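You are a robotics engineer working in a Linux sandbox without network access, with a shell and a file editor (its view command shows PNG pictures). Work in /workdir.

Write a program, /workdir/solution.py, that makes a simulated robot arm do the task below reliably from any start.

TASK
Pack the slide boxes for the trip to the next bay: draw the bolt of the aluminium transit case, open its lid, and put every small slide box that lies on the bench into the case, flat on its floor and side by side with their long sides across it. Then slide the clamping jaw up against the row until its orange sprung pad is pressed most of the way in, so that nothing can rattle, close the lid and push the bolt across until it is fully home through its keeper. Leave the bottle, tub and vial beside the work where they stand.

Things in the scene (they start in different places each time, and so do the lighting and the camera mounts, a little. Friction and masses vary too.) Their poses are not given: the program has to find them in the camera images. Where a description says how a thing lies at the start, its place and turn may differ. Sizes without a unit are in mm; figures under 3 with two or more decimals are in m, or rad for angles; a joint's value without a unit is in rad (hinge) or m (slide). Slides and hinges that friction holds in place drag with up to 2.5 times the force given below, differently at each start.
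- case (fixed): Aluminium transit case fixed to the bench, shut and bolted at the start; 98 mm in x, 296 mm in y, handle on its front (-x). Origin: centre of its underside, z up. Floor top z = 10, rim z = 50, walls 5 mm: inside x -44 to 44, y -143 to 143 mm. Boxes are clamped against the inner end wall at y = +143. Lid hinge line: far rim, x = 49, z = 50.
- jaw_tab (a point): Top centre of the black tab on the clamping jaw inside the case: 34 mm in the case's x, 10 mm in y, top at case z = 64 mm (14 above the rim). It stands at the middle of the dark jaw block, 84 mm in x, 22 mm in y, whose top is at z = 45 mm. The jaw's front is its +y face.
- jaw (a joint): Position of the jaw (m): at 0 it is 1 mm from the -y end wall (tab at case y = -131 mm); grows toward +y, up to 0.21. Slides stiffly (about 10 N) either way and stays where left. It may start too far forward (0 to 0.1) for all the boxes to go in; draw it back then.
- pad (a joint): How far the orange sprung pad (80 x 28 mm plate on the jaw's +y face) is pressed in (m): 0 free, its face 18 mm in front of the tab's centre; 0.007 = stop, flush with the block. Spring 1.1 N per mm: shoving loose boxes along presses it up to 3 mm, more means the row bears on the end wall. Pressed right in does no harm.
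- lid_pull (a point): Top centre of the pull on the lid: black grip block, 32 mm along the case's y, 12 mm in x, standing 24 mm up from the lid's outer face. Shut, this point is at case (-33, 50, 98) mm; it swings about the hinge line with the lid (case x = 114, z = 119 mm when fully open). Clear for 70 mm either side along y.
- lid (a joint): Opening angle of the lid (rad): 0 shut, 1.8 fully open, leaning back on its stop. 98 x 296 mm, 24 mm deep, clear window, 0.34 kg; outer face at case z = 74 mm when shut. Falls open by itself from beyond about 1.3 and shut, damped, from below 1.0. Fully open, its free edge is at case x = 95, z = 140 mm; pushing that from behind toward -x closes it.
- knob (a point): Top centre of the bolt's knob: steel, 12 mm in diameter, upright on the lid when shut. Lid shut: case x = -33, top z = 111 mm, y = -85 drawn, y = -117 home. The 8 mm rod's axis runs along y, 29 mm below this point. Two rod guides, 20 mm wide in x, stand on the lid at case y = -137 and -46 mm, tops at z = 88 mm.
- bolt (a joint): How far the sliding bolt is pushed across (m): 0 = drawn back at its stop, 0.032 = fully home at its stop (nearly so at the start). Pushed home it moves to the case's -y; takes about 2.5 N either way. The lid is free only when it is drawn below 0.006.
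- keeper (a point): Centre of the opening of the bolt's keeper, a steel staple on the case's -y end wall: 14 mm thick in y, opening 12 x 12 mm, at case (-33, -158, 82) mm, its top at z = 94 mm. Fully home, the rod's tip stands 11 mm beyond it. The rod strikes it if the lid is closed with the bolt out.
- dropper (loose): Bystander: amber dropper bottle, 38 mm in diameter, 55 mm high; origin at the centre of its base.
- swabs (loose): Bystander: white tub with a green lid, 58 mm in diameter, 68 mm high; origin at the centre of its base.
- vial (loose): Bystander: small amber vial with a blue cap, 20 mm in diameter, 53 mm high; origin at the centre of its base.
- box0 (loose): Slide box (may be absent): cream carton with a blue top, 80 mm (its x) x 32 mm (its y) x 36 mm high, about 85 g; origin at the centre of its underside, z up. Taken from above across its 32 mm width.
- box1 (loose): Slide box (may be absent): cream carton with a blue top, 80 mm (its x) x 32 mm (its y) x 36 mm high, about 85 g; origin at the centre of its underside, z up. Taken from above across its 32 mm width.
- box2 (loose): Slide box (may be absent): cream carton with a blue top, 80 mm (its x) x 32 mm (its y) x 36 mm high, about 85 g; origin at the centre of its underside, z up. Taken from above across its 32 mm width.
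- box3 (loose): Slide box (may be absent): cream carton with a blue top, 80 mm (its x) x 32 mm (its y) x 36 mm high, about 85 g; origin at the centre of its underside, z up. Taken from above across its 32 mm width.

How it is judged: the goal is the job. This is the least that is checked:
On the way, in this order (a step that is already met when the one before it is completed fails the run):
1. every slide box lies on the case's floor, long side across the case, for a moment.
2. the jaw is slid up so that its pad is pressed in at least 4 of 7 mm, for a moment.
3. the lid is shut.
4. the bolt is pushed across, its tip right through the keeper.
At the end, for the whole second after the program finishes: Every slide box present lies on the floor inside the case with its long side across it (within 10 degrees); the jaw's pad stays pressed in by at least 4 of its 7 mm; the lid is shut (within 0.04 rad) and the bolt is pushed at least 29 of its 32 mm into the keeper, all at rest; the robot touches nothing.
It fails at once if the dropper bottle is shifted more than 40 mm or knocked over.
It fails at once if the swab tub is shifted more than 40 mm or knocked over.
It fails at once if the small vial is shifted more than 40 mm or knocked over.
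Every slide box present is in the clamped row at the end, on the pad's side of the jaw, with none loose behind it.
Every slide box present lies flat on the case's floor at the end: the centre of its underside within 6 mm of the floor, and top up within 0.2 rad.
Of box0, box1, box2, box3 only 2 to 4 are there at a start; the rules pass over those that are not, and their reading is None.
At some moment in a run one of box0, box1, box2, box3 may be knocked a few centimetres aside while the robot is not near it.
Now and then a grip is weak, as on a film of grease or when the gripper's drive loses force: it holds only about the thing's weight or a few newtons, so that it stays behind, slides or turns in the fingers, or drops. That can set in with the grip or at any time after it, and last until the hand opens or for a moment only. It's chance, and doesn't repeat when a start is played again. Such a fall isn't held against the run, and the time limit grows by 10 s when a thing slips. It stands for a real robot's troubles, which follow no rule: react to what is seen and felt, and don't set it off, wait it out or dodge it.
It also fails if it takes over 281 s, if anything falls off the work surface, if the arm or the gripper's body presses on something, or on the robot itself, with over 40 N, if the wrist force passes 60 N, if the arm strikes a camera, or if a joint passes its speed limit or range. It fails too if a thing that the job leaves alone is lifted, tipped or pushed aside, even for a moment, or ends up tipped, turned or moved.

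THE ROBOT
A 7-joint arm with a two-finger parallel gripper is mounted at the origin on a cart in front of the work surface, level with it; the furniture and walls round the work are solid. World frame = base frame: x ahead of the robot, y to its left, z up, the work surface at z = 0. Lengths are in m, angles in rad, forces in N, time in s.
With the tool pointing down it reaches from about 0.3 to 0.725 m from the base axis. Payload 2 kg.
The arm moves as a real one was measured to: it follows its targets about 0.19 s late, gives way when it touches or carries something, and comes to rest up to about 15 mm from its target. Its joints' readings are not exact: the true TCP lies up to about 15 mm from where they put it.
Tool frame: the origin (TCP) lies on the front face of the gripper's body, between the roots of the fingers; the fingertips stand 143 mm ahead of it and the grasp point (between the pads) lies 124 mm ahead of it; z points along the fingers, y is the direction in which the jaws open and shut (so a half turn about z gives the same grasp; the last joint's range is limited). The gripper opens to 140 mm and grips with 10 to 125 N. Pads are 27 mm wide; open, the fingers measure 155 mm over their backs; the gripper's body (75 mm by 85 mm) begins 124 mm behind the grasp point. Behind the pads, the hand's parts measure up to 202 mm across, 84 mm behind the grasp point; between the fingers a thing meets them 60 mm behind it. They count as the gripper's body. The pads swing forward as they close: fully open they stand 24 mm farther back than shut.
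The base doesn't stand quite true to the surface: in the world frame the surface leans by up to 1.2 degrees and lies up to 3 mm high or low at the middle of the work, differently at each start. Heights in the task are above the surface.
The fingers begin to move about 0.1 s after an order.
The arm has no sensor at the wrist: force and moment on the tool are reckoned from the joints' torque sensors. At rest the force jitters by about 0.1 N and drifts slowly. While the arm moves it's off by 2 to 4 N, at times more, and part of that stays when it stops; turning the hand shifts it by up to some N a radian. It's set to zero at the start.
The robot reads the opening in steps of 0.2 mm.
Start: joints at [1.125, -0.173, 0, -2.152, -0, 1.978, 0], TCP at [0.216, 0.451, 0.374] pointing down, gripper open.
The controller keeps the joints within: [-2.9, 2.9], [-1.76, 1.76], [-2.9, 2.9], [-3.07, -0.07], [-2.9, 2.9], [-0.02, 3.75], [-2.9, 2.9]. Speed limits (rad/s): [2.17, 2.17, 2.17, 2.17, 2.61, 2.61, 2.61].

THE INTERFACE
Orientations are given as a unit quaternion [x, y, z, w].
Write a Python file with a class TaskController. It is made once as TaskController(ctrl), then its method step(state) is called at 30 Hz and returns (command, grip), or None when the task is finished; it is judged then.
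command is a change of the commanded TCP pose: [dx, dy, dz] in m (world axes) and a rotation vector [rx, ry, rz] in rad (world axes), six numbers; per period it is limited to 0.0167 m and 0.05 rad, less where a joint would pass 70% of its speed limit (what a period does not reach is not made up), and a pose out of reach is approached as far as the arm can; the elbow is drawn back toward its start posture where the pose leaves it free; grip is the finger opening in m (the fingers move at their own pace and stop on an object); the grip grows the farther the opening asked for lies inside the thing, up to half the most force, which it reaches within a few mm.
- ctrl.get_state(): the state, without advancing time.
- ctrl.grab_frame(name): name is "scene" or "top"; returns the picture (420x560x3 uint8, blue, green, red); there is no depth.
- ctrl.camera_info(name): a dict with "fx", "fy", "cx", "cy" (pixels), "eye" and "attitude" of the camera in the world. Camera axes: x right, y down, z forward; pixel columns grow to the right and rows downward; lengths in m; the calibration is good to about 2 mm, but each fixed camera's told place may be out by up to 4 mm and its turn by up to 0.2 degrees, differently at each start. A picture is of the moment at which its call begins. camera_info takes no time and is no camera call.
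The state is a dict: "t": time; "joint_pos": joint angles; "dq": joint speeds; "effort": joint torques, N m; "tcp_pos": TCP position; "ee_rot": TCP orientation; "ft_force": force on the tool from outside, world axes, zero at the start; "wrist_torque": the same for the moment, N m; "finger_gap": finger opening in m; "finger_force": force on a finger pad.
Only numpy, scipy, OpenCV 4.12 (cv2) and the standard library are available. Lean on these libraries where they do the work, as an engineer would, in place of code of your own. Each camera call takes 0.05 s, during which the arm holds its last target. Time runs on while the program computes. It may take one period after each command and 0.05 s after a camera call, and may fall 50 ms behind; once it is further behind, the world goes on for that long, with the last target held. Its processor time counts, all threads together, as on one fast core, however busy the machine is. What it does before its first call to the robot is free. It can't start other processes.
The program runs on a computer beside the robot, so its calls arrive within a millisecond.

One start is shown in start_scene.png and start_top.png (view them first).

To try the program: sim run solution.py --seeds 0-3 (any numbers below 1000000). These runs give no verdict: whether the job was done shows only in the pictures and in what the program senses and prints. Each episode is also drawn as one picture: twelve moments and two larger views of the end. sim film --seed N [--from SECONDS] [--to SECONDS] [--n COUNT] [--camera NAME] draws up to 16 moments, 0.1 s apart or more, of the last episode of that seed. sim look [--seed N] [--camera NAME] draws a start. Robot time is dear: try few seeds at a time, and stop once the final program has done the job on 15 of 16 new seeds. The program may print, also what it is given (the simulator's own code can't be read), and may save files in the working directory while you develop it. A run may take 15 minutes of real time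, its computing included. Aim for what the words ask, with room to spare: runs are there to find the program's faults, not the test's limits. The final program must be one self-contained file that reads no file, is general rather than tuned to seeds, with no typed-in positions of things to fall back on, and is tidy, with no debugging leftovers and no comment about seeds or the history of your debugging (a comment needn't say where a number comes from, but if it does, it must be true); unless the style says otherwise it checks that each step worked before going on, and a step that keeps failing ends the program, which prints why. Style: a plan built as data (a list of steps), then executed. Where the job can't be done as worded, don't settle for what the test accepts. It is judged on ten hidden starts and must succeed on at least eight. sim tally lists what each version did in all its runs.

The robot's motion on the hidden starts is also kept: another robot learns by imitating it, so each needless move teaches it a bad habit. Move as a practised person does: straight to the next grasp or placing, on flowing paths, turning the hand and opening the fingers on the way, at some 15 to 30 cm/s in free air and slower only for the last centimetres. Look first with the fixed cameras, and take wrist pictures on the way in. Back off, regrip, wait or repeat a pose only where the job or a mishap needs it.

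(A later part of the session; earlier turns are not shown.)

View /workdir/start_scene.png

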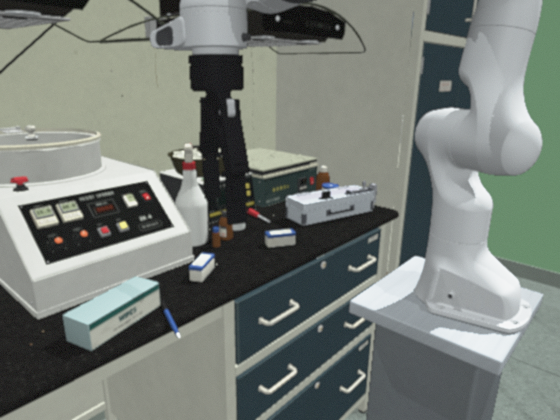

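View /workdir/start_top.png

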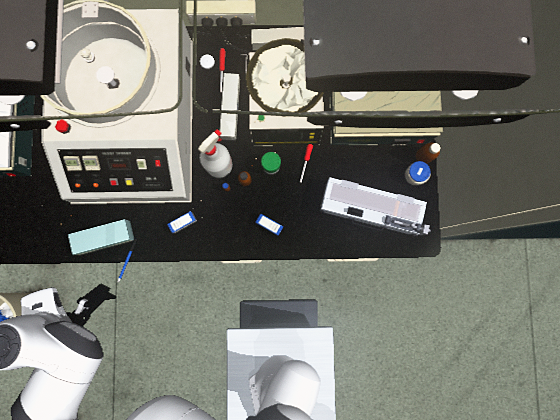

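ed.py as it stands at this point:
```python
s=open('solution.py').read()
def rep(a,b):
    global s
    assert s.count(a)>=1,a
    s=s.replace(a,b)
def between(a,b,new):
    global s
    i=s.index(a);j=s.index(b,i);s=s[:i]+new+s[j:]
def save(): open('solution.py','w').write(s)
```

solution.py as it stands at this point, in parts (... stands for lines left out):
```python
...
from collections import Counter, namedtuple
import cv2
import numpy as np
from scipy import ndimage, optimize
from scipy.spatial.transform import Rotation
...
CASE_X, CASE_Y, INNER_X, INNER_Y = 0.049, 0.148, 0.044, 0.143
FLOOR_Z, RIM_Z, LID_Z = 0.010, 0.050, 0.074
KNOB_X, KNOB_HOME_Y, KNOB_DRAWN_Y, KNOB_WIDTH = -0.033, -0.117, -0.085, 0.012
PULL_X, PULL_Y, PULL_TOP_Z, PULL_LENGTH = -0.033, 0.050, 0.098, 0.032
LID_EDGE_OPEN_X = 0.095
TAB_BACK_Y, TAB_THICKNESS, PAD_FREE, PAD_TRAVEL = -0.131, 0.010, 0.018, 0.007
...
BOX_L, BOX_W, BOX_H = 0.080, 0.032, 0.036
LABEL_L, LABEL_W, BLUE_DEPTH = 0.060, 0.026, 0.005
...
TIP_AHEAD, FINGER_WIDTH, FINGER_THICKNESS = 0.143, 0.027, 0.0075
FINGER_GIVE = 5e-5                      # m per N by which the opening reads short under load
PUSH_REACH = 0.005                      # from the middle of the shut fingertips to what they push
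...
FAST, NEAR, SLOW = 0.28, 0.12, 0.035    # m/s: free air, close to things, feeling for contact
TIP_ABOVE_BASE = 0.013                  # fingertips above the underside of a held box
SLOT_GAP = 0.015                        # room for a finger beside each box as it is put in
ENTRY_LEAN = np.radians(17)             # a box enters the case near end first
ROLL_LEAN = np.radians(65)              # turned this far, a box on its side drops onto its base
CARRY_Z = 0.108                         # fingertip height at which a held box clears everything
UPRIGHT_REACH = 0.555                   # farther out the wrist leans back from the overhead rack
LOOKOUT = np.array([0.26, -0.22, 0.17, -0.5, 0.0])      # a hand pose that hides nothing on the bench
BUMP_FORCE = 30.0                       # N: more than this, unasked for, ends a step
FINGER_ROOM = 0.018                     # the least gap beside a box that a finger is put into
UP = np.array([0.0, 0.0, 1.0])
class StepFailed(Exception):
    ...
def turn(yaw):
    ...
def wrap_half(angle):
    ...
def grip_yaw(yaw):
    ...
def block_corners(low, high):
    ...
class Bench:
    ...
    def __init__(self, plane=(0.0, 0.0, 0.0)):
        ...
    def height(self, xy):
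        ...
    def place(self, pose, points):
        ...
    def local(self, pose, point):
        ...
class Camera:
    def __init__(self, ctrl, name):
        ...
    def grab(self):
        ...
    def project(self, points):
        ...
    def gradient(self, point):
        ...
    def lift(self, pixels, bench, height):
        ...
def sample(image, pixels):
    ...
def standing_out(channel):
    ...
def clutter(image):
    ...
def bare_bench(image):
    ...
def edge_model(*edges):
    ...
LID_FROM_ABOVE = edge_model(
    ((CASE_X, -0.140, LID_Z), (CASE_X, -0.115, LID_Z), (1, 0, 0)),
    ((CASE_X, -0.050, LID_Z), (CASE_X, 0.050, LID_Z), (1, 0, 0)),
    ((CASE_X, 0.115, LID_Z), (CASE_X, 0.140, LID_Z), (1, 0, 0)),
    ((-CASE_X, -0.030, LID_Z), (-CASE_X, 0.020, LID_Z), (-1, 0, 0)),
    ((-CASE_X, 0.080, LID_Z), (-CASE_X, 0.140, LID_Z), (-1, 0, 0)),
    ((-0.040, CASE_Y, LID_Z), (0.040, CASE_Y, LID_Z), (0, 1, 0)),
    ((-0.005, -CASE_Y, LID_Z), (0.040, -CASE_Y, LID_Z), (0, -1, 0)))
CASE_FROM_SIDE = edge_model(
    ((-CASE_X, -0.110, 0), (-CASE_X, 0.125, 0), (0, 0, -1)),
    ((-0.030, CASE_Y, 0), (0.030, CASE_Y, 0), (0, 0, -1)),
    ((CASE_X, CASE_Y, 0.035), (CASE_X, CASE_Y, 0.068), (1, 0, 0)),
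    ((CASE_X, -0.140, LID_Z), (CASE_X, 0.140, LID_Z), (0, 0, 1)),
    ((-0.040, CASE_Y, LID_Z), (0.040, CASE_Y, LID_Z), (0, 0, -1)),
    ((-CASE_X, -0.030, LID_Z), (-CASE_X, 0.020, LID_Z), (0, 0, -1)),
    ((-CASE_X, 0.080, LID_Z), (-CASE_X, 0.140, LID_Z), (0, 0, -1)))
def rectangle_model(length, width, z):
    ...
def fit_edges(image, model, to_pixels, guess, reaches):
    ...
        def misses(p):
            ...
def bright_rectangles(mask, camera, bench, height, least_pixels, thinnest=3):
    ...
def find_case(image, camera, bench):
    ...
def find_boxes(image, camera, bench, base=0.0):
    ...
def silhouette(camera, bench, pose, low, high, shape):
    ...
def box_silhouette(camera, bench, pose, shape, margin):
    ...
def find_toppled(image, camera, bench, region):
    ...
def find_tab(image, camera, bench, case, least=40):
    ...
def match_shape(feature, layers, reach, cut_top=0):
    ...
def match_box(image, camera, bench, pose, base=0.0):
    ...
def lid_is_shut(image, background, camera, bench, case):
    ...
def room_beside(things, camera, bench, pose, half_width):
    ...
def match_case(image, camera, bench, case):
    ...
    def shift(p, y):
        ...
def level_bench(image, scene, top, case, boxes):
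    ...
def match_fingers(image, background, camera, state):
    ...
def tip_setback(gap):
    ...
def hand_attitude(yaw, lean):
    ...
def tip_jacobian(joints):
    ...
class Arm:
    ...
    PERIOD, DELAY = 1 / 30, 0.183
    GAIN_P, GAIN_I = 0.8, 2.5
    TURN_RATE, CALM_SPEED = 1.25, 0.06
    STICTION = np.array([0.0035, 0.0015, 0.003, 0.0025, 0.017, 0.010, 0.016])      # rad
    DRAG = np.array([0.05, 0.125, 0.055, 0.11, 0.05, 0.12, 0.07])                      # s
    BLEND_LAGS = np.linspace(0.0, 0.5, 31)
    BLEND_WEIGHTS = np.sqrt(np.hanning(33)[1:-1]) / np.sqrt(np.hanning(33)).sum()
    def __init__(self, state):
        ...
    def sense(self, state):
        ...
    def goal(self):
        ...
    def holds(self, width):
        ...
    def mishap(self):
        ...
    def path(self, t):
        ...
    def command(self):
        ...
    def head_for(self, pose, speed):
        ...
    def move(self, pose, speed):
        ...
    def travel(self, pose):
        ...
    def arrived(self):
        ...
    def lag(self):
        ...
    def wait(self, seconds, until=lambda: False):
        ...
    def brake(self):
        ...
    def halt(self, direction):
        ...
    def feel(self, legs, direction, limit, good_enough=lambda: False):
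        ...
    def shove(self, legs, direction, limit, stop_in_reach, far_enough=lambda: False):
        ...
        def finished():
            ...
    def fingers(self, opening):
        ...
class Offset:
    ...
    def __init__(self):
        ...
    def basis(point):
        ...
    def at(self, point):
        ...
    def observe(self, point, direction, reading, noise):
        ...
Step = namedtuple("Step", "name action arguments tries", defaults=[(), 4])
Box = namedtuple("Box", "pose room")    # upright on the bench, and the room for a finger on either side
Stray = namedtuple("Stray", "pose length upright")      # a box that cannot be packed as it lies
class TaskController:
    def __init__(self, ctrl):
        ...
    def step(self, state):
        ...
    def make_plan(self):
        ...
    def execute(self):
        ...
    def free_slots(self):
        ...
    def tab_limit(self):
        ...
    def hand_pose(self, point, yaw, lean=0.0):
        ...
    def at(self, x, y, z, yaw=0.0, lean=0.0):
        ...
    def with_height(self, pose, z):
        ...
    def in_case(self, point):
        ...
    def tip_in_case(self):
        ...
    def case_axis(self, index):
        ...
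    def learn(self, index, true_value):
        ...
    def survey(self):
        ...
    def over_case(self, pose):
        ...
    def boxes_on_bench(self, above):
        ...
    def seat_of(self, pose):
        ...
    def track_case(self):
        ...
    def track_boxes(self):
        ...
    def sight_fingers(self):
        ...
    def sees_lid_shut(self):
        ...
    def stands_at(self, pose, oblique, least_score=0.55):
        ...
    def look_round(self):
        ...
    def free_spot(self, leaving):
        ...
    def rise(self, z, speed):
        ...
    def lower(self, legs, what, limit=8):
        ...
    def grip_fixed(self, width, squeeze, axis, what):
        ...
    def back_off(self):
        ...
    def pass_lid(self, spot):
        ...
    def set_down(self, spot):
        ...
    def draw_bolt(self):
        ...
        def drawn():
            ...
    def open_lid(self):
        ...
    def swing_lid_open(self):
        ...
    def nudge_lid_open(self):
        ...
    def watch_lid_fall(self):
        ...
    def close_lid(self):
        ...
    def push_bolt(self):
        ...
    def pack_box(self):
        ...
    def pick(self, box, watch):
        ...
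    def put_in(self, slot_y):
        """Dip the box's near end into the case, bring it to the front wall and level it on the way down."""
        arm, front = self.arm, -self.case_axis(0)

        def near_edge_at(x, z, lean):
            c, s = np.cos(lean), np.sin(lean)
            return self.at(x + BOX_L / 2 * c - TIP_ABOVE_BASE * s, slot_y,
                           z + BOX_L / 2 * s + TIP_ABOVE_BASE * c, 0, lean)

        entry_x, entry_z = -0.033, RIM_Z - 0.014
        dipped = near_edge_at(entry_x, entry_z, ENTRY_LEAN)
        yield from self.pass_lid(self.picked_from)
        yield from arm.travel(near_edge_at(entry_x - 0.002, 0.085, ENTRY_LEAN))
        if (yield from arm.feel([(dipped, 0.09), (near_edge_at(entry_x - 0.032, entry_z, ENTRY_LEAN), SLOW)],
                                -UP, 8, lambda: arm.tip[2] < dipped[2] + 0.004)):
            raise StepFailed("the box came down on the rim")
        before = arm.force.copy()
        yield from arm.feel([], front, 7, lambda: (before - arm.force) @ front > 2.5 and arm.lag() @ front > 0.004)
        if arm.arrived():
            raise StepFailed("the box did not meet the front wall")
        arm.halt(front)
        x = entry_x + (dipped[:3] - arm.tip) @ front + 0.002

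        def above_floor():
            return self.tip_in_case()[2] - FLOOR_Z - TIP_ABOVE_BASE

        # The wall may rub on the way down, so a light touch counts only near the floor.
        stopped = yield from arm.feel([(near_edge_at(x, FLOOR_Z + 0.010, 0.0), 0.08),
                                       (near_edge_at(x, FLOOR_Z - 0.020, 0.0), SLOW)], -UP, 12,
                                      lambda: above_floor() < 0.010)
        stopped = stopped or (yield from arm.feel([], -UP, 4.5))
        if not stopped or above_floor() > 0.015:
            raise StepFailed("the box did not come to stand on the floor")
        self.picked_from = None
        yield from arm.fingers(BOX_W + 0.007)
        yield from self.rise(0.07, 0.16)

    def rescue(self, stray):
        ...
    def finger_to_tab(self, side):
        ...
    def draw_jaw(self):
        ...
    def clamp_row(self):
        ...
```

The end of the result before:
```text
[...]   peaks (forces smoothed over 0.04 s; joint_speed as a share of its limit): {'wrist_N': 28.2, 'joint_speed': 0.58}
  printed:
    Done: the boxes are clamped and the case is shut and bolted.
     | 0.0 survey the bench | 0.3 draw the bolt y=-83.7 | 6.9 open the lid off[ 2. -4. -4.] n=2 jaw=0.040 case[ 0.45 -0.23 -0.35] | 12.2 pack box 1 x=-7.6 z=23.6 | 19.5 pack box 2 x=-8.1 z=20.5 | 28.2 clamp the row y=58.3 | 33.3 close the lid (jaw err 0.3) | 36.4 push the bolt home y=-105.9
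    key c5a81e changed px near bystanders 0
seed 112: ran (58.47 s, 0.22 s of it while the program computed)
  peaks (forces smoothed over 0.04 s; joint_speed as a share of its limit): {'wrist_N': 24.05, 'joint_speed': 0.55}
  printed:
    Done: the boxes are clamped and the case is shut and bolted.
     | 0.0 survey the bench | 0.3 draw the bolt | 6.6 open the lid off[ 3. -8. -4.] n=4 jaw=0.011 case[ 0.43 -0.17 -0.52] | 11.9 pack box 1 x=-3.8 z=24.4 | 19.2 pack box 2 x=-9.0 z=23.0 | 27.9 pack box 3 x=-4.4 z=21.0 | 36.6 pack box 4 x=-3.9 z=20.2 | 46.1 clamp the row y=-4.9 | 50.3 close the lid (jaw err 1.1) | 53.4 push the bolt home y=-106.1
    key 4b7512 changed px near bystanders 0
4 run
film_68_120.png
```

```bash
cd /workdir; python3 - <<'E'
import pickle,cv2,numpy as np,solution as S
class C:
    def __init__(s,d): s.d=d
    def camera_info(s,n): return s.d[n+'_i']
d=pickle.load(open('d/r_c632a6.pkl','rb'));T=S.Camera(C(d),'top');B=S.Bench(d['plane']);o=[]
for t,n,im,st in d['pics']:
    if n=='top' and t<35:
        a=im.astype(np.float32);m=S.clutter(a);print(t,[(p[:3].round(3),S.room_beside(m,T,B,p,.016)) for p in S.find_boxes(a,T,B)])
        o.append(cv2.resize(im[150:240,170:300],None,fx=4,fy=4,interpolation=cv2.INTER_CUBIC))
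cv2.imwrite('d/a.png',np.vstack([np.hstack(o[:3]),np.hstack(o[3:6])]))
E
```

View /workdir/d/a.png

```text
0.0 [(array([ 0.541,  0.213, -0.259]), array([0.03 , 0.026])), (array([0.567, 0.052, 1.292]), array([0.04, 0.04]))]
12.0167 [(array([ 0.542,  0.213, -0.261]), array([0.03 , 0.028])), (array([0.601, 0.061, 1.301]), array([0.01, 0.04]))]
14.8 [(array([0.601, 0.061, 1.299]), array([0.01, 0.04]))]
20.35 [(array([0.601, 0.061, 1.297]), array([0.01, 0.04]))]
22.5667 [(array([ 0.502, -0.101, -0.545]), array([0.008, 0.008])), (array([0.601, 0.061, 1.298]), array([0.01, 0.04]))]
33.6333 [(array([0.419, 0.022, 1.269]), array([0.04, 0.04])), (array([ 0.502, -0.101, -0.543]), array([0.008, 0.012]))]
33.8 [(array([0.419, 0.022, 1.269]), array([0.04, 0.04])), (array([ 0.502, -0.101, -0.545]), array([0.008, 0.012]))]
```

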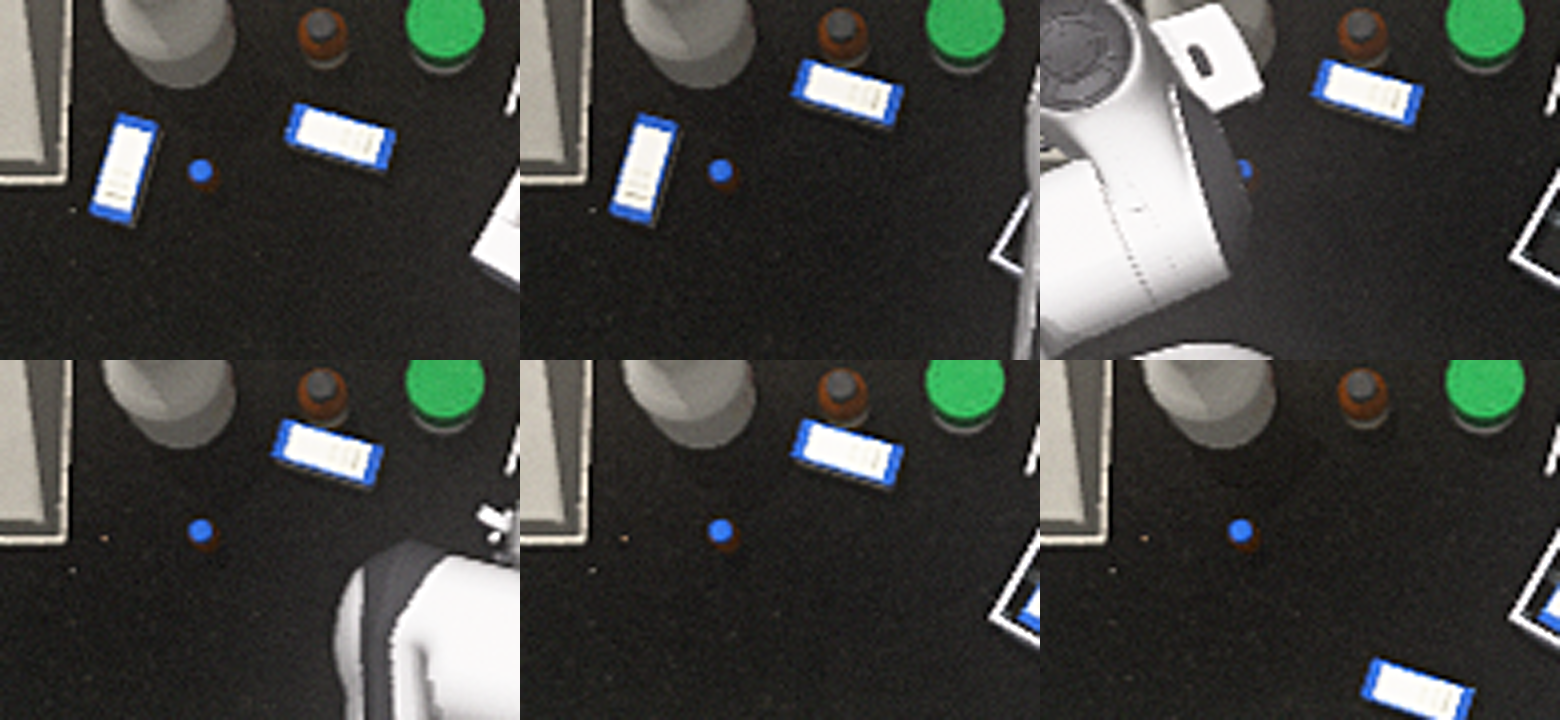

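```bash
cd /workdir; python3 - <<'E'
from ed import *
rep('''        yield from arm.fingers(BOX_W + 0.007)
        yield from self.rise(0.07, 0.16)
''','''        yield from arm.fingers(BOX_W + 0.007)
''')
save()
E
sed -n '1,45p' solution.py; sed -n '/^class Arm/,/^class Offset/p' solution.py; awk 'length>120{print FILENAME": "FNR}' solution.py
```

```bash
cd /workdir; sed -n '/^Step = /,$p' solution.py | head -330
```

```bash
cd /workdir; sed -n '/^Step = /,$p' solution.py | tail -n +331
```

```text
"""Pack the slide boxes into the transit case, clamp them, shut the lid and bolt it.

The fixed cameras give the bench, the case and the boxes. Where the arm's readings put those
things is learnt on the way: from a picture of the fingertips and from the grips on knob and
pull. The job is a list of steps; each one checks its result and is retried if it fails.
"""
from collections import Counter, namedtuple

import cv2
import numpy as np
from scipy import ndimage, optimize
from scipy.spatial.transform import Rotation

cv2.setNumThreads(1)

# Case, in its own frame (m).
CASE_X, CASE_Y, INNER_X, INNER_Y = 0.049, 0.148, 0.044, 0.143
FLOOR_Z, RIM_Z, LID_Z = 0.010, 0.050, 0.074
KNOB_X, KNOB_HOME_Y, KNOB_DRAWN_Y, KNOB_WIDTH = -0.033, -0.117, -0.085, 0.012
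PULL_X, PULL_Y, PULL_TOP_Z, PULL_LENGTH = -0.033, 0.050, 0.098, 0.032
LID_EDGE_OPEN_X = 0.095
TAB_BACK_Y, TAB_THICKNESS, PAD_FREE, PAD_TRAVEL = -0.131, 0.010, 0.018, 0.007
# Slide box (m).
BOX_L, BOX_W, BOX_H = 0.080, 0.032, 0.036
LABEL_L, LABEL_W, BLUE_DEPTH = 0.060, 0.026, 0.005
# Hand (m).
TIP_AHEAD, FINGER_WIDTH, FINGER_THICKNESS = 0.143, 0.027, 0.0075
FINGER_GIVE = 5e-5                      # m per N by which the opening reads short under load
PUSH_REACH = 0.005                      # from the middle of the shut fingertips to what they push
# How the job is done.
FAST, NEAR, SLOW = 0.28, 0.12, 0.035    # m/s: free air, close to things, feeling for contact
TIP_ABOVE_BASE = 0.013                  # fingertips above the underside of a held box
SLOT_GAP = 0.015                        # room for a finger beside each box as it is put in
ENTRY_LEAN = np.radians(17)             # a box enters the case near end first
ROLL_LEAN = np.radians(65)              # turned this far, a box on its side drops onto its base
CARRY_Z = 0.108                         # fingertip height at which a held box clears everything
UPRIGHT_REACH = 0.555                   # farther out the wrist leans back from the overhead rack
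LOOKOUT = np.array([0.26, -0.22, 0.17, -0.5, 0.0])      # a hand pose that hides nothing on the bench
BUMP_FORCE = 30.0                       # N: more than this, unasked for, ends a step
FINGER_ROOM = 0.018                     # the least gap beside a box that a finger is put into

UP = np.array([0.0, 0.0, 1.0])


class StepFailed(Exception):
class Arm:
    """Leads the fingertips along smoothed paths. A hand pose is (x, y, z, yaw, lean).

    The arm is soft and its joints stick, so the command is the path plus a lead, a push
    against joint friction and a PI correction. Motions are generators that yield once a period.
    """

    PERIOD, DELAY = 1 / 30, 0.183
    GAIN_P, GAIN_I = 0.8, 2.5
    TURN_RATE, CALM_SPEED = 1.25, 0.06
    STICTION = np.array([0.0035, 0.0015, 0.003, 0.0025, 0.017, 0.010, 0.016])      # rad
    DRAG = np.array([0.05, 0.125, 0.055, 0.11, 0.05, 0.12, 0.07])                      # s
    BLEND_LAGS = np.linspace(0.0, 0.5, 31)
    BLEND_WEIGHTS = np.sqrt(np.hanning(33)[1:-1]) / np.sqrt(np.hanning(33)).sum()

    def __init__(self, state):
        self.sense(state)
        self.sent_pos, self.sent_attitude = np.array(state["tcp_pos"]), self.attitude
        self.times = [self.now]
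        self.knots = [np.append(self.tip, [self.attitude.as_euler("ZYX")[0], 0.0])]
        self.trim = np.zeros(6)
        self.soft_axis = None       # the hand gives way along this direction
        self.grip = state["finger_gap"]
        self.next_grip = None       # (opening, height): ordered once the fingertips are that high
        self.load = None            # width of the thing that has to stay in the hand
        self.pushing = False        # a large force is expected
        self.strained = 0           # periods for which the force has been large

    def sense(self, state):
        self.state, self.now, self.gap = state, state["t"], state["finger_gap"]
        self.attitude = Rotation.from_quat(state["ee_rot"])
        self.tip = state["tcp_pos"] + self.attitude.apply(TIP_AHEAD * UP)
        self.force = np.array(state["ft_force"])
        self.squeeze = state["finger_force"]

    @property
    def goal(self):
        return self.knots[-1].copy()

    def holds(self, width):
        """Whether a thing of this width is between the fingers, which bend a little under load."""
        return abs(self.gap + FINGER_GIVE * self.squeeze - width) < 0.004 and self.gap > self.grip + 0.0003

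    def mishap(self):
        """What has gone wrong in this period, if anything."""
        if self.load and not self.holds(self.load):
            return "it slipped out of the fingers"
        self.strained = self.strained + 1 if np.linalg.norm(self.force) > BUMP_FORCE else 0
        if self.strained == 3 and not self.pushing:
            return "the hand ran into something"
        return None

    def path(self, t):
        knots = np.transpose(self.knots)
        return np.array([np.interp(t - self.BLEND_LAGS, self.times, k) @ self.BLEND_WEIGHTS for k in knots])

    def command(self):
        if self.next_grip and self.tip[2] > self.next_grip[1]:
            self.grip, self.next_grip = self.next_grip[0], None
        pose, due = self.path(self.now - self.PERIOD), self.path(self.now - self.DELAY)
        rate = (self.path(self.now) - self.path(self.now - 2 * self.PERIOD)) / (2 * self.PERIOD)
        twist = np.append(rate[:3], rate[3] * UP - rate[4] * turn(pose[3])[:, 1])
        error = np.append(due[:3] - self.tip, (hand_attitude(*due[3:]) * self.attitude.inv()).as_rotvec())
        if self.soft_axis is not None:
            error[:3] -= self.soft_axis * (self.soft_axis @ error[:3])
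            self.trim[:3] -= 0.15 * self.soft_axis * (self.soft_axis @ self.trim[:3])
        limit = np.repeat([0.06, 0.35], 3)
        calm = 1 / (1 + (np.linalg.norm(due[:3] - pose[:3]) / (self.DELAY * self.CALM_SPEED)) ** 2)
        self.trim = np.clip(self.trim + calm * self.GAIN_I * self.PERIOD * error, -limit, limit)
        jacobian = tip_jacobian(self.state["joint_pos"])
        speeds = np.linalg.pinv(jacobian) @ twist
        lead = self.STICTION * np.tanh(speeds / 0.02) + self.DRAG * speeds
        extra = jacobian @ lead + self.GAIN_P * error + self.trim
        attitude = Rotation.from_rotvec(extra[3:]) * hand_attitude(*pose[3:])
        shift = pose[:3] + extra[:3] - attitude.apply(TIP_AHEAD * UP) - self.sent_pos
        spin = (attitude * self.sent_attitude.inv()).as_rotvec()
        shift *= min(1.0, 0.016 / (np.linalg.norm(shift) + 1e-12))
        spin *= min(1.0, 0.049 / (np.linalg.norm(spin) + 1e-12))
        self.sent_pos = self.sent_pos + shift
        self.sent_attitude = Rotation.from_rotvec(spin) * self.sent_attitude
        return np.append(shift, spin), self.grip

    def head_for(self, pose, speed):
        """Add a leg to the path."""
        last = self.goal
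        swing = np.arctan2(pose[1], pose[0]) - np.arctan2(last[1], last[0])
        angle = max(abs(pose[3] - last[3]), 0.85 * abs(pose[3] - last[3] - swing), 2.7 * abs(pose[4] - last[4]))
        duration = max(np.linalg.norm(pose[:3] - last[:3]) / speed, angle / self.TURN_RATE, 1e-3)
        start = max(self.now, self.times[-1]) + 1e-6
        self.times = self.times[-40:] + [start, start + duration]
        self.knots = self.knots[-40:] + [last, np.array(pose, float)]

    def move(self, pose, speed):
        """Go toward a pose; returns in time for the next leg to blend in."""
        self.head_for(pose, speed)
        while self.now < self.times[-1] - self.PERIOD:
            yield

    def travel(self, pose):
        """Cross free air to a pose, easing off before it."""
        way = pose - self.goal
        distance = np.linalg.norm(way[:3])
        if distance > 0.08:
            self.head_for(pose - way * 0.04 / distance, FAST)
        yield from self.move(pose, 0.17)

    def arrived(self):
        return self.now > self.times[-1] + self.BLEND_LAGS[-1] + self.DELAY

    def lag(self):
        """How far the fingertips are behind their path."""
        return self.path(self.now - self.DELAY)[:3] - self.tip

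    def wait(self, seconds, until=lambda: False):
        end = self.now + seconds
        while self.now < end and not until():
            yield

    def brake(self):
        """Drop the rest of the path and come smoothly to rest."""
        pose = np.array([np.interp(self.now, self.times, k) for k in np.transpose(self.knots)])
        past = sum(t < self.now for t in self.times)
        self.times, self.knots = self.times[:past] + [self.now], self.knots[:past] + [pose]

    def halt(self, direction):
        """End the path where the hand is and stop pressing along a direction."""
        pose = self.path(self.now - self.DELAY)
        pose[:3] += direction * (direction @ (self.tip - pose[:3]))
        self.times, self.knots = [self.now], [pose]
        self.trim[:3] -= direction * (direction @ self.trim[:3])

    def feel(self, legs, direction, limit, good_enough=lambda: False):
        """Follow (pose, speed) legs until something resists by `limit` N; returns whether it did."""
        before = self.force.copy()
        for pose, speed in legs:
            self.head_for(pose, speed)
        while not (self.arrived() or good_enough()):
            yield
            if (before - self.force) @ direction > limit and self.lag() @ direction > 0.002:
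                self.halt(direction)
                return True
        return False

    def shove(self, legs, direction, limit, stop_in_reach, far_enough=lambda: False):
        """Slide something along legs until it stands at a stop; returns whether it does.

        At a stop the force grows while the hand stays where it is.
        """
        trim, start = self.trim.copy(), self.tip @ direction
        mark = [start, self.force @ direction]

        def finished():
            place, force = self.tip @ direction, self.force @ direction
            if place > mark[0] + 0.001:
                mark[:] = place, force
            return far_enough() or place > start + 0.012 and stop_in_reach() and mark[1] - force > 5

        self.pushing = True
        stopped = (yield from self.feel(legs, direction, limit, finished)) or not self.arrived()
        self.halt(direction)
        self.trim, self.pushing, self.strained = trim, False, -10     # time for the force to ebb
        return stopped

    def fingers(self, opening):
        """Go to an opening, gently when closing, and wait until the fingers stand still."""
        self.next_grip, self.load = None, None
        while self.grip > opening + 0.005:
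            self.grip -= 0.005
            yield
        self.grip = opening
        yield from self.wait(0.13)
        for _ in range(40):
            gap = self.gap
            yield
            if abs(self.gap - gap) < 0.0003:
                break


class Offset:
solution.py: 313
solution.py: 748
solution.py: 768
```

```text
Step = namedtuple("Step", "name action arguments tries", defaults=[(), 4])
Box = namedtuple("Box", "pose room")    # upright on the bench, and the room for a finger on either side
Stray = namedtuple("Stray", "pose length upright")      # a box that cannot be packed as it lies


class TaskController:
    def __init__(self, ctrl):
        self.ctrl = ctrl
        self.top, self.scene = Camera(ctrl, "top"), Camera(ctrl, "scene")
        self.arm = Arm(ctrl.get_state())
        self.offset = Offset()
        self.bench = self.case = self.background = self.knob_shift = self.box_shift = None
        self.knob_y, self.tab_y = KNOB_HOME_Y, None
        self.total = 0
        self.loose, self.strays = [], []
        self.seated = []            # (case y, turn from square) of each box in the case
        self.picked_from = self.work_area = self.last_look = None
        self.done, self.tries, self.in_doubt = set(), Counter(), False
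        self.job = self.execute()

    def step(self, state):
        arm = self.arm
        arm.sense(state)
        mishap = arm.mishap()
        try:
            if mishap:
                self.job.throw(StepFailed(mishap))
            else:
                next(self.job)
        except StopIteration:
            return None
        return arm.command()

    # The plan

    def make_plan(self):
        """The steps still to do, as far as they follow from what has been seen."""
        look = Step("find the boxes and the jaw", self.look_round, tries=12)
        if self.case is None:
            return [Step("survey the bench", self.survey)]
        if self.in_doubt:
            return [look]
        if self.strays:
            return [Step("put a stray box right", self.rescue, (self.strays[0],), tries=6)]
        plan = [Step("draw the bolt", self.draw_bolt), Step("open the lid", self.open_lid)]
        if self.tab_y is None:
            plan.append(look)
        else:
            if self.tab_y > self.tab_limit():
                plan.append(Step("draw the jaw back", self.draw_jaw))
            plan += [Step(f"pack box {i + 1}", self.pack_box, tries=6) for i in range(len(self.seated), self.total)]
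            plan += [Step("clamp the row", self.clamp_row), Step("close the lid", self.close_lid),
                     Step("push the bolt home", self.push_bolt)]
        return [step for step in plan if step.name not in self.done]

    def execute(self):
        plan, reason = [], "it had no effect"
        while "push the bolt home" not in self.done:
            plan = plan or self.make_plan()
            step = plan.pop(0)
            if self.tries[step.name] == step.tries:
                print(f"Stopped: could not {step.name} in {step.tries} tries ({reason}).")
                return
            self.tries[step.name] += 1
            try:
                yield from step.action(*step.arguments)
            except StepFailed as reported:
                reason = reported
                print(f"{self.arm.now:.1f} s, {step.name}: {reason}")
                self.in_doubt = "open the lid" in self.done and "clamp the row" not in self.done
                plan = [] if self.case is None else [Step("back off", self.back_off, tries=20)]
        print("Done: the boxes are clamped and the case is shut and bolted.")

    def free_slots(self):
        """Case y for each box still to go in, from the end wall on, with finger room to its neighbours."""
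        pitch, slots = BOX_W + SLOT_GAP, []
        y = INNER_Y - SLOT_GAP - BOX_W / 2
        for taken, askew in sorted(self.seated, reverse=True) + [(-np.inf, 0.0)]:
            apart = pitch + BOX_L / 2 * max(abs(askew) - 0.05, 0.0)
            while y > taken + apart - 0.003 and len(slots) + len(self.seated) < self.total:
                slots.append(y)
                y -= pitch
            y = taken - apart
        return slots

    def tab_limit(self):
        """How far forward the jaw's tab may stand while the remaining boxes go in."""
        return min(self.free_slots(), default=np.inf) - BOX_W / 2 - SLOT_GAP - PAD_FREE + 0.002

    # Frames

    def hand_pose(self, point, yaw, lean=0.0):
        """The pose that puts the fingertips at a point the cameras see."""
        return np.append(point + self.offset.at(point), [yaw, lean])

    def at(self, x, y, z, yaw=0.0, lean=0.0):
        """The pose that puts the fingertips at a point of the case's frame."""
        point = self.bench.place(self.case, [x, y, z])
        return self.hand_pose(point, self.case[2] + yaw, max(lean, (point[0] - UPRIGHT_REACH) / 0.35))

    def with_height(self, pose, z):
        """The same pose with the fingertips z above the bench."""
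        return np.array([*pose[:2], self.bench.height(pose) + self.offset.at(pose)[2] + z, *pose[3:]])

    def in_case(self, point):
        return self.bench.local(self.case, point - self.offset.at(point))

    def tip_in_case(self):
        return self.in_case(self.arm.tip)

    def case_axis(self, index):
        return turn(self.case[2])[:, index]

    def learn(self, index, true_value):
        """The fingertips are known to be at true_value along an axis of the case."""
        axis, tip = self.case_axis(index), self.arm.tip
        self.offset.observe(tip, axis, axis @ self.offset.at(tip) + self.tip_in_case()[index] - true_value, 0.0006)

    # Looking

    def survey(self):
        above, self.background = self.top.grab(), self.scene.grab()
        yield
        case, boxes = find_case(above, self.top, Bench()), find_boxes(above, self.top, Bench())
        if case is None or len(boxes) < 2:
            raise StepFailed("the case or the boxes are not to be seen")
        self.bench = level_bench(self.background, self.scene, self.top, case, boxes)
        self.case = case = find_case(above, self.top, self.bench)
        if case is None:
            raise StepFailed("the case is not to be seen")
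        self.tab_y = find_tab(above, self.top, self.bench, case, least=6)   # faint through the window
        self.loose = self.boxes_on_bench(above)
        self.total = len(self.loose)
        self.work_area = bare_bench(above)
        for box in self.loose:
            self.work_area |= box_silhouette(self.top, self.bench, box.pose, above.shape, 0.008)
        self.work_area |= silhouette(self.top, self.bench, case, (-0.06, -0.16, 0), (0.06, 0.16, LID_Z), above.shape)
        self.work_area &= ~silhouette(self.top, self.bench, case, (0.046, -0.155, 0.045), (0.13, 0.155, 0.15), above.shape)
        self.knob_shift = match_case(self.background, self.scene, self.bench, case)[0](KNOB_HOME_Y)
        matches = [match_box(self.background, self.scene, self.bench, box.pose) for box in self.loose]
        self.box_shift = max(matches, key=lambda match: match[1])[0]
        yield

    def over_case(self, pose):
        x, y, _ = self.bench.local(self.case, np.append(pose[:2], 0.0))
        return abs(x) < CASE_X + 0.012 and abs(y) < CASE_Y + 0.012

    def boxes_on_bench(self, above):
        poses = [np.array([x, y, grip_yaw(yaw)]) for x, y, yaw, _ in find_boxes(above, self.top, self.bench)]
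        things = clutter(above)
        return [Box(pose, room_beside(things, self.top, self.bench, pose, BOX_W / 2))
                for pose in poses if not self.over_case(pose)]

    def seat_of(self, pose):
        """(case y, turn from square) if a box seen from above lies across the case's floor, else None."""
        x, y, _ = self.bench.local(self.case, np.append(pose[:2], 0.0))
        askew = wrap_half(pose[2] - self.case[2])
        return (y, askew) if abs(x) < 0.008 and abs(askew) < 0.3 and pose[3] > 0.9 and self.tab_y < y < INNER_Y else None

    def track_case(self):
        """Update the jaw and the boxes in the case from above; what the arm hides keeps its place."""
        above = self.top.grab()
        self.tab_y = find_tab(above, self.top, self.bench, self.case) or self.tab_y
        seen = list(filter(None, map(self.seat_of, find_boxes(above, self.top, self.bench, FLOOR_Z))))
        if seen and self.seated:
            apart = np.array([[(a[0] - b[0]) ** 2 for b in seen] for a in self.seated])
            for old, new in zip(*optimize.linear_sum_assignment(apart)):
                if apart[old, new] > 0.004 ** 2 or abs(seen[new][1]) > 0.1:
                    self.seated[old] = seen[new]

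    def track_boxes(self):
        """Update the boxes on the bench from above; returns the poses seen. One hidden by the arm keeps its place."""
        seen = self.boxes_on_bench(self.top.grab())
        if not seen:
            return []
        apart = np.array([[np.linalg.norm(a.pose[:2] - b.pose[:2]) for b in seen] for a in self.loose])
        pairs = list(zip(*optimize.linear_sum_assignment(apart)))
        knocked = any(apart[pair] > 0.008 for pair in pairs)
        for old, new in pairs:
            room = seen[new].room if knocked else np.maximum(seen[new].room, self.loose[old].room)
            self.loose[old] = Box(seen[new].pose, room)
        return [box.pose for box in seen]

    def sight_fingers(self):
        """Learn the offset across the scene camera's view from a picture of the fingertips."""
        shift, score = match_fingers(self.scene.grab(), self.background, self.scene, self.arm.state)
        if score > 0.7:
            for row, pixels in zip(self.scene.gradient(self.arm.tip), self.knob_shift - shift):
                self.offset.observe(self.arm.tip, row, pixels, 0.4)

    def sees_lid_shut(self):
        return lid_is_shut(self.scene.grab(), self.background, self.scene, self.bench, self.case)

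    def stands_at(self, pose, oblique, least_score=0.55):
        """Whether the scene picture shows a box standing on the bench in this pose."""
        shift, score = match_box(oblique, self.scene, self.bench, pose)
        return score > least_score and np.linalg.norm(shift - self.box_shift) < 3

    def look_round(self):
        """Take the arm out of the cameras' way and find every box and the jaw again."""
        arm = self.arm
        yield from arm.travel(LOOKOUT)
        yield from arm.wait(1.0, arm.arrived)
        above, oblique = self.top.grab(), self.scene.grab()
        yield
        self.loose, self.seated, self.strays = [], [], []
        self.last_look, unexplained = above, self.work_area.copy()
        for box in self.boxes_on_bench(above):
            unexplained &= ~box_silhouette(self.top, self.bench, box.pose, above.shape, 0.004)
            shift, score = match_box(oblique, self.scene, self.bench, box.pose)
            if score > 0.65 and shift[1] < -3:      # it is propped up on something
                self.strays.append(Stray(box.pose, BOX_L, True))
            else:
                self.loose.append(box)
        if self.loose and all(box.room.min() < FINGER_ROOM for box in self.loose):
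            self.strays.append(Stray(self.loose[0].pose, BOX_L, True))
        self.tab_y = find_tab(above, self.top, self.bench, self.case) or self.tab_y
        if self.tab_y is None:
            raise StepFailed("the jaw's pad is not to be seen")
        inside = list(filter(self.over_case, find_boxes(above, self.top, self.bench, FLOOR_Z)))
        for pose in inside:
            unexplained &= ~box_silhouette(self.top, self.bench, pose, above.shape, 0.003)
            shift, score = match_box(oblique, self.scene, self.bench, pose, FLOOR_Z + BOX_H)
            on_top = score > 0.7 and abs(shift[1]) < 5
            if self.seat_of(pose) and not on_top:
                self.seated.append(self.seat_of(pose))
            else:
                self.strays.append(Stray(pose, BOX_L, True))
        self.total = max(self.total, len(self.loose) + len(self.seated))
        if not self.strays and self.tab_limit() < TAB_BACK_Y:
            self.strays.append(Stray(min(inside, key=self.seat_of), BOX_L, True))
        if not self.strays and len(self.loose) + len(self.seated) < self.total:
            toppled = find_toppled(above, self.top, self.bench, unexplained)
            self.strays = [Stray(pose, length, False) for pose, length in sorted(toppled, key=lambda t: -t[1])]
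            if not self.strays:
                raise StepFailed("a box is not to be seen")
        self.in_doubt = False
        yield

    def free_spot(self, leaving):
        """A bare place beside the case and near the bench's front, once a box has left its place."""
        bare = bare_bench(self.last_look)
        if not self.over_case(leaving):
            bare |= box_silhouette(self.top, self.bench, leaving, bare.shape, 0.004)
        bare = cv2.morphologyEx(bare.astype(np.uint8), cv2.MORPH_CLOSE, np.ones((3, 3), np.uint8))
        pixels = np.argwhere(bare)[::3]
        points = self.top.lift(pixels[:, ::-1], self.bench, 0.0)
        clear = cv2.distanceTransform(bare, cv2.DIST_L2, 5)[tuple(pixels.T)] * self.top.eye[2] / self.top.focal[0]
        reach = np.hypot(points[:, 0], points[:, 1])
        merit = np.minimum(clear, 0.065) - 0.1 * reach - 0.02 * np.linalg.norm(points[:, :2] - leaving[:2], axis=1)
        beside = (points - [*self.case[:2], 0.0]) @ self.case_axis(1) > CASE_Y
        return points[np.where(beside & (reach > 0.38), merit, -np.inf).argmax()]

    # Shared motions

    def rise(self, z, speed):
        """Straight up until the fingertips are at least z above the bench."""
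        pose = self.with_height(self.arm.goal, z)
        if pose[2] > self.arm.goal[2]:
            yield from self.arm.move(pose, speed)

    def lower(self, legs, what, limit=8):
        """Go down along legs; fails on touching something before the end."""
        arm = self.arm
        if (yield from arm.feel(legs, -UP, limit, lambda: arm.tip[2] < legs[-1][0][2] + 0.003)):
            raise StepFailed(f"the fingers came down on {what}")

    def grip_fixed(self, width, squeeze, axis, what):
        """Close on a part of the case, letting it centre the hand."""
        arm = self.arm
        arm.soft_axis = axis
        yield from arm.fingers(width - squeeze)
        yield from arm.wait(0.1)
        arm.halt(axis)
        if not arm.holds(width):
            raise StepFailed(f"{what} is not between the fingers")
        arm.load = width

    def back_off(self):
        """After a failed step: stop, put down what is held, let go and get clear."""
        arm, spot = self.arm, self.picked_from
        arm.soft_axis, arm.next_grip, arm.load, arm.pushing = None, None, None, False
        self.picked_from = None
        strain = np.linalg.norm(arm.force)
        if strain > BUMP_FORCE / 2:
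            arm.halt(arm.force / strain)
            arm.trim[:] = 0.0
        else:
            arm.brake()
        if spot is not None and arm.holds(BOX_W):
            yield from self.rise(CARRY_Z + 0.015, NEAR)
            yield from arm.wait(0.4)
            if arm.holds(BOX_W):
                yield from self.pass_lid(spot)
                yield from self.set_down(spot)
            return
        if arm.squeeze > 2 and arm.grip > 0:
            yield from arm.fingers(arm.gap + 0.012)
        _, y, z = self.tip_in_case()
        yield from self.rise(CARRY_Z if y > CASE_Y else 0.17 if z > 0.11 else 0.125, NEAR)
        if spot is not None and self.stands_at(self.loose[0].pose, self.scene.grab(), 0.8):
            self.in_doubt = False       # the box stayed behind and can be taken again as it is

    def pass_lid(self, spot):
        """Between the case and a spot on the bench, keep a held box in front of the open lid."""
        x, y, _ = self.in_case(spot[:3])
        if x > -0.02 and y > CASE_Y:
            via = self.at(-0.02, min(y, CASE_Y + 0.05), CARRY_Z)
            yield from self.arm.move(np.append(via[:3], (via[3:] + spot[3:]) / 2), FAST)

    def set_down(self, spot):
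        arm = self.arm
        yield from arm.travel(self.with_height(spot, CARRY_Z + 0.015))
        yield from arm.feel([(self.with_height(spot, 0.05), NEAR), (self.with_height(spot, 0.0), 0.05)], -UP, 5)
        yield from arm.fingers(arm.gap + 0.022)
        yield from self.rise(CARRY_Z, 0.2)

    # Bolt and lid

    def draw_bolt(self):
        arm, across, y = self.arm, np.pi / 2, self.knob_y + 0.002
        arm.grip = 0.050
        yield from arm.travel(self.at(KNOB_X, y + 0.02, 0.155, across))
        yield from arm.move(self.at(KNOB_X, y, 0.128, across), 0.07)
        self.sight_fingers()
        yield from self.lower([(self.at(KNOB_X, y, 0.097, across), 0.08)], "the bolt")
        # If the knob is missed, the next try reaches for it a little to one side, then to the other.
        self.knob_y += 0.012 if self.tries["draw the bolt"] % 2 else -0.024
        yield from self.grip_fixed(KNOB_WIDTH, 0.008, self.case_axis(0), "the knob")
        self.learn(0, KNOB_X)
```

```text
        _, start, z = self.tip_in_case()
        self.knob_y, at_stop = y, start + KNOB_DRAWN_Y - y

        def drawn():
            knob = y + self.tip_in_case()[1] - start
            self.knob_y = np.clip(knob - 0.009, KNOB_HOME_Y, KNOB_DRAWN_Y)      # where to regrip after a slip
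            return knob > KNOB_DRAWN_Y - 0.008

        stopped = yield from arm.shove([(self.at(KNOB_X, at_stop + 0.004, z, across), 0.07),
                                        (self.at(KNOB_X, at_stop + 0.035, z, across), SLOW)],
                                       self.case_axis(1), 18, drawn)
        if not (stopped and (drawn() or self.tries["draw the bolt"] > 1)):
            raise StepFailed("the bolt did not reach its stop")
        yield from arm.fingers(0.030)
        arm.soft_axis = None
        self.done.add("draw the bolt")
        yield from self.rise(0.130, NEAR)

    def open_lid(self):
        arm = self.arm
        if self.tries["open the lid"] > 1 and not (yield from self.watch_lid_fall()):
            yield from self.nudge_lid_open()
        else:
            yield from self.swing_lid_open()
        if self.sees_lid_shut():
            raise StepFailed("the lid is still shut")
        self.done.add("open the lid")
        yield from arm.move(self.at(0.030, PULL_Y + 0.03, 0.175), FAST)

    def swing_lid_open(self):
        """Take the pull by its ends and lead it round the hinge, letting it pivot between the pads."""
        arm, pivot_z, tip_below = self.arm, PULL_TOP_Z - 0.006, 0.007
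        arm.grip = 0.056
        yield from arm.travel(self.at(PULL_X, PULL_Y, 0.128))
        yield from self.lower([(self.at(PULL_X, PULL_Y, pivot_z - tip_below), 0.08)], "the pull")
        yield from self.grip_fixed(PULL_LENGTH, 0.0018, self.case_axis(1), "the pull")
        self.learn(1, PULL_Y)
        hinge = np.array([CASE_X, PULL_Y, RIM_Z - tip_below])
        radius, shut = np.hypot(CASE_X - PULL_X, pivot_z - RIM_Z), np.arctan2(pivot_z - RIM_Z, CASE_X - PULL_X)
        for angle in shut + np.linspace(0.1, 1.55, 16):
            arm.head_for(self.at(*hinge + radius * np.array([-np.cos(angle), 0, np.sin(angle)])), 0.10)
        before, opened = arm.force.copy(), 0.0
        while opened < 1.48 and not arm.arrived() and np.linalg.norm(arm.force - before) < 22:
            outward = (self.tip_in_case() - hinge) * [1, 0, 1]
            opened = np.arctan2(outward[2], -outward[0]) - shut
            arm.soft_axis = turn(self.case[2]) @ outward / np.linalg.norm(outward)
            yield
        if opened < 0.15:
            self.done.discard("draw the bolt")
            self.knob_y = (KNOB_HOME_Y + KNOB_DRAWN_Y) / 2
        if opened < 1.4:
            raise StepFailed("the lid does not come")
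        arm.soft_axis = None
        yield from arm.fingers(0.054)
        yield from arm.move(self.at(0.075, PULL_Y, 0.175), 0.16)

    def nudge_lid_open(self):
        """A lid let go near its balance is pushed the rest of the way from the front."""
        arm = self.arm
        arm.grip = 0.0
        for x, z, speed in ((-0.045, 0.175, FAST), (-0.045, 0.115, NEAR), (0.042, 0.115, NEAR), (0.020, 0.175, NEAR)):
            yield from arm.move(self.at(x, PULL_Y, z), speed)

    def watch_lid_fall(self):
        """Give the lid the time it takes to fall shut; returns whether it did."""
        for _ in range(16):
            if self.sees_lid_shut():
                return True
            yield from self.arm.wait(0.15)
        return False

    def close_lid(self):
        arm, y, push_z = self.arm, -0.005, 0.120
        behind = LID_EDGE_OPEN_X + FINGER_WIDTH / 2 + 0.016
        yield from arm.move(self.at(0.015, y, 0.172), FAST)
        yield from arm.move(self.at(behind, y, 0.172), FAST)
        yield from arm.move(self.at(behind, y, push_z), 0.10)
        yield from arm.move(self.at(0.015, y, push_z), NEAR)
        yield from arm.move(self.at(KNOB_X, KNOB_DRAWN_Y + 0.026, 0.130), 0.10)
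        if not (yield from self.watch_lid_fall()):
            raise StepFailed("the lid is not shut")
        self.done.add("close the lid")

    def push_bolt(self):
        arm, reach, z = self.arm, KNOB_WIDTH / 2 + PUSH_REACH, 0.096
        start, home = KNOB_DRAWN_Y + reach + 0.014, KNOB_HOME_Y + reach
        yield from arm.move(self.at(KNOB_X, start, 0.130), NEAR)
        yield from self.lower([(self.at(KNOB_X, start, z), 0.08)], "the bolt")
        stopped = yield from arm.shove([(self.at(KNOB_X, home - 0.004, z), 0.07),
                                        (self.at(KNOB_X, home - 0.035, z), SLOW)], -self.case_axis(1), 22,
                                       lambda: self.tip_in_case()[1] < home + 0.007)
        short = self.tip_in_case()[1] - home
        if not stopped or short > 0.007:
            raise StepFailed(f"the bolt stands {1000 * short:.0f} mm from home")
        yield from arm.move(self.at(KNOB_X, home + 0.012, 0.120), NEAR)
        yield from arm.move(self.at(KNOB_X, home + 0.020, 0.160), 0.2)
        yield from arm.wait(1.0, arm.arrived)
        self.done.add("push the bolt home")

    # Boxes

    def pack_box(self):
        seen = self.track_boxes()
        mouth = self.bench.place(self.case, [0, CASE_Y, 0])[:2]
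        self.loose.sort(key=lambda box: (box.room.min() < FINGER_ROOM, np.linalg.norm(box.pose[:2] - mouth)))
        box = self.loose[0]
        if box.room.min() < FINGER_ROOM:
            raise StepFailed("there is no room for the fingers beside the box")
        hidden = any(box.pose is pose for pose in seen) and not self.stands_at(box.pose, self.scene.grab(), 0.75)
        yield from self.pick(box, watch=not hidden)
        slot_y = self.free_slots()[0]
        yield from self.put_in(slot_y)
        del self.loose[0]
        self.seated.append((slot_y, 0.0))

    def pick(self, box, watch):
        """Take a box from the bench; with `watch`, the scene camera checks on the way that it has not moved."""
        arm = self.arm
        margins = np.clip(0.45 * (box.room - FINGER_THICKNESS), 0.004, 0.014)
        spot = self.hand_pose(self.bench.place(box.pose, [0, (margins[1] - margins[0]) / 2, TIP_ABOVE_BASE]),
                              box.pose[2])
        arm.next_grip = (BOX_W + margins.sum(), self.with_height(arm.goal, RIM_Z + 0.005)[2])
        yield from self.rise(CARRY_Z - 0.015, 0.2)
        yield from arm.travel(self.with_height(spot, CARRY_Z))
        if watch and not self.stands_at(box.pose, self.scene.grab()):
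            raise StepFailed("the box is no longer where it was seen")
        yield from self.lower([(self.with_height(spot, 0.060), 0.16), (spot, 0.09)], "something")
        self.track_case()
        if self.tab_y > self.tab_limit() + 0.003:
            raise StepFailed("the room for it in the case is gone")
        yield from arm.fingers(BOX_W - 0.012)
        if not arm.holds(BOX_W):
            raise StepFailed("the box is not between the fingers")
        arm.load, self.picked_from = BOX_W, spot
        yield from self.rise(CARRY_Z, 0.2)

    def put_in(self, slot_y):
        """Dip the box's near end into the case, bring it to the front wall and level it on the way down."""
        arm, front = self.arm, -self.case_axis(0)

        def near_edge_at(x, z, lean):
            c, s = np.cos(lean), np.sin(lean)
            return self.at(x + BOX_L / 2 * c - TIP_ABOVE_BASE * s, slot_y,
                           z + BOX_L / 2 * s + TIP_ABOVE_BASE * c, 0, lean)

        entry_x, entry_z = -0.033, RIM_Z - 0.014
        dipped = near_edge_at(entry_x, entry_z, ENTRY_LEAN)
        yield from self.pass_lid(self.picked_from)
        yield from arm.travel(near_edge_at(entry_x - 0.002, 0.085, ENTRY_LEAN))
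        if (yield from arm.feel([(dipped, 0.09), (near_edge_at(entry_x - 0.032, entry_z, ENTRY_LEAN), SLOW)],
                                -UP, 8, lambda: arm.tip[2] < dipped[2] + 0.004)):
            raise StepFailed("the box came down on the rim")
        before = arm.force.copy()
        yield from arm.feel([], front, 7, lambda: (before - arm.force) @ front > 2.5 and arm.lag() @ front > 0.004)
        if arm.arrived():
            raise StepFailed("the box did not meet the front wall")
        arm.halt(front)
        x = entry_x + (dipped[:3] - arm.tip) @ front + 0.002

        def above_floor():
            return self.tip_in_case()[2] - FLOOR_Z - TIP_ABOVE_BASE

        # The wall may rub on the way down, so a light touch counts only near the floor.
        stopped = yield from arm.feel([(near_edge_at(x, FLOOR_Z + 0.010, 0.0), 0.08),
                                       (near_edge_at(x, FLOOR_Z - 0.020, 0.0), SLOW)], -UP, 12,
                                      lambda: above_floor() < 0.010)
        stopped = stopped or (yield from arm.feel([], -UP, 4.5))
        if not stopped or above_floor() > 0.015:
            raise StepFailed("the box did not come to stand on the floor")
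        self.picked_from = None
        yield from arm.fingers(BOX_W + 0.007)

    def rescue(self, stray):
        """Move a box that has fallen badly to a free place; a toppled one is given a quarter turn there."""
        arm = self.arm
        inside, on_end = self.over_case(stray.pose), stray.length < 0.055
        roll = not (inside or stray.upright)
        room_across, room_at_ends = (
            room_beside(clutter(self.last_look), self.top, self.bench, stray.pose[:3] + [0, 0, angle], size / 2).min()
            for angle, size in ((0.0, BOX_W), (np.pi / 2, BOX_L)))
        by_ends = not (inside or on_end) and (roll or room_across < min(FINGER_ROOM + 0.006, room_at_ends))
        facing = stray.pose[2] + np.pi / 2 * by_ends
        yaw = grip_yaw(facing)
        width = BOX_L if by_ends else (BOX_W + BOX_H) / 2
        z = 0.030 if inside else 0.045 if on_end else TIP_ABOVE_BASE - tip_setback(width)
        spot = self.hand_pose(self.bench.place(stray.pose, [0, 0, z]), yaw)
        arm.grip = width + (0.016 if inside else 0.026)
        yield from arm.travel(self.with_height(spot, 0.125))
        if (yield from arm.feel([(self.with_height(spot, 0.09), NEAR), (spot, 0.06)], -UP, 6)):
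            yield from arm.move(arm.goal + [0, 0, 0.003, 0, 0], SLOW)
        yield from arm.fingers(width - 0.016)
        if arm.squeeze < 2:
            raise StepFailed("the box is not between the fingers")
        arm.load = arm.gap + FINGER_GIVE * arm.squeeze
        yield from self.rise(CARRY_Z + 0.025, NEAR)
        spot = self.hand_pose(self.free_spot(stray.pose), yaw)
        if roll:
            # The wrist swings out along the bench, away from the case, and the blue side comes up.
            sign = np.sign(np.cos(facing - yaw))
            spot[3] = -sign * np.pi / 2
            yield from arm.move(self.with_height(spot, CARRY_Z), FAST)
            spot[4] = sign * ROLL_LEAN
        elif inside:
            yield from self.pass_lid(spot)
        yield from self.set_down(spot)
        self.in_doubt = True
        if roll:
            yield from arm.move(np.append(arm.goal[:3], [spot[3] / 2, 0.0]), FAST)

    # Jaw

    def finger_to_tab(self, side):
        """Bring the shut fingers down beside the tab; returns their height and their y from its centre."""
        arm, reach = self.arm, side * (TAB_THICKNESS / 2 + PUSH_REACH)
        y = self.tab_y + reach + side * 0.010
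        z = RIM_Z + (0.003 if y - FINGER_THICKNESS < -INNER_Y + 0.005 else 0.0)
        arm.next_grip = (0.0, self.with_height(arm.goal, RIM_Z + 0.005)[2])
        yield from self.rise(0.095, 0.2)
        yield from arm.travel(self.at(0, y, 0.095))
        if (yield from arm.feel([(self.at(0, y, z), 0.08)], -UP, 6, lambda: self.tip_in_case()[2] < z + 0.003)):
            z = self.tip_in_case()[2] + 0.002
            if z > 0.059:
                raise StepFailed("the fingers came down on the tab")
        return z, reach

    def draw_jaw(self):
        arm, target_y = self.arm, max(self.tab_limit() - 0.010, TAB_BACK_Y)
        z, reach = yield from self.finger_to_tab(1)
        yield from arm.shove([(self.at(0, target_y + reach - 0.004, z), 0.07),
                              (self.at(0, target_y + reach - 0.030, z), 0.02)], -self.case_axis(1), 36,
                             lambda: self.tip_in_case()[1] - reach < TAB_BACK_Y + 0.005,
                             lambda: self.tip_in_case()[1] - reach < target_y + 0.003)
        self.tab_y = self.tip_in_case()[1] - reach
        if self.tab_y > target_y + 0.005:
            raise StepFailed("the jaw did not slide back")
        yield from arm.move(self.at(0, self.tab_y + reach + 0.006, 0.075), NEAR)

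    def clamp_row(self):
        """Push the jaw until its pad is at its stop; where that happens tells whether the row is whole."""
        arm = self.arm
        if self.boxes_on_bench(self.top.grab()):
            raise StepFailed("a box still lies on the bench")
        z, reach = yield from self.finger_to_tab(-1)
        home = INNER_Y - self.total * BOX_W - (PAD_FREE - PAD_TRAVEL)
        stopped = yield from arm.shove([(self.at(0, home + reach, z), 0.09),
                                        (self.at(0, home + reach + 0.045, z), 0.025)], self.case_axis(1), 40,
                                       lambda: self.tip_in_case()[1] - reach > home - 0.007)
        self.tab_y = self.tip_in_case()[1] - reach
        if not stopped or abs(self.tab_y - home) > 0.007:
            raise StepFailed(f"the jaw stands {1000 * (home - self.tab_y):.0f} mm from its place")
        self.done.add("clamp the row")
        yield from arm.move(self.at(0, self.tab_y + reach - 0.008, 0.075), NEAR)
```

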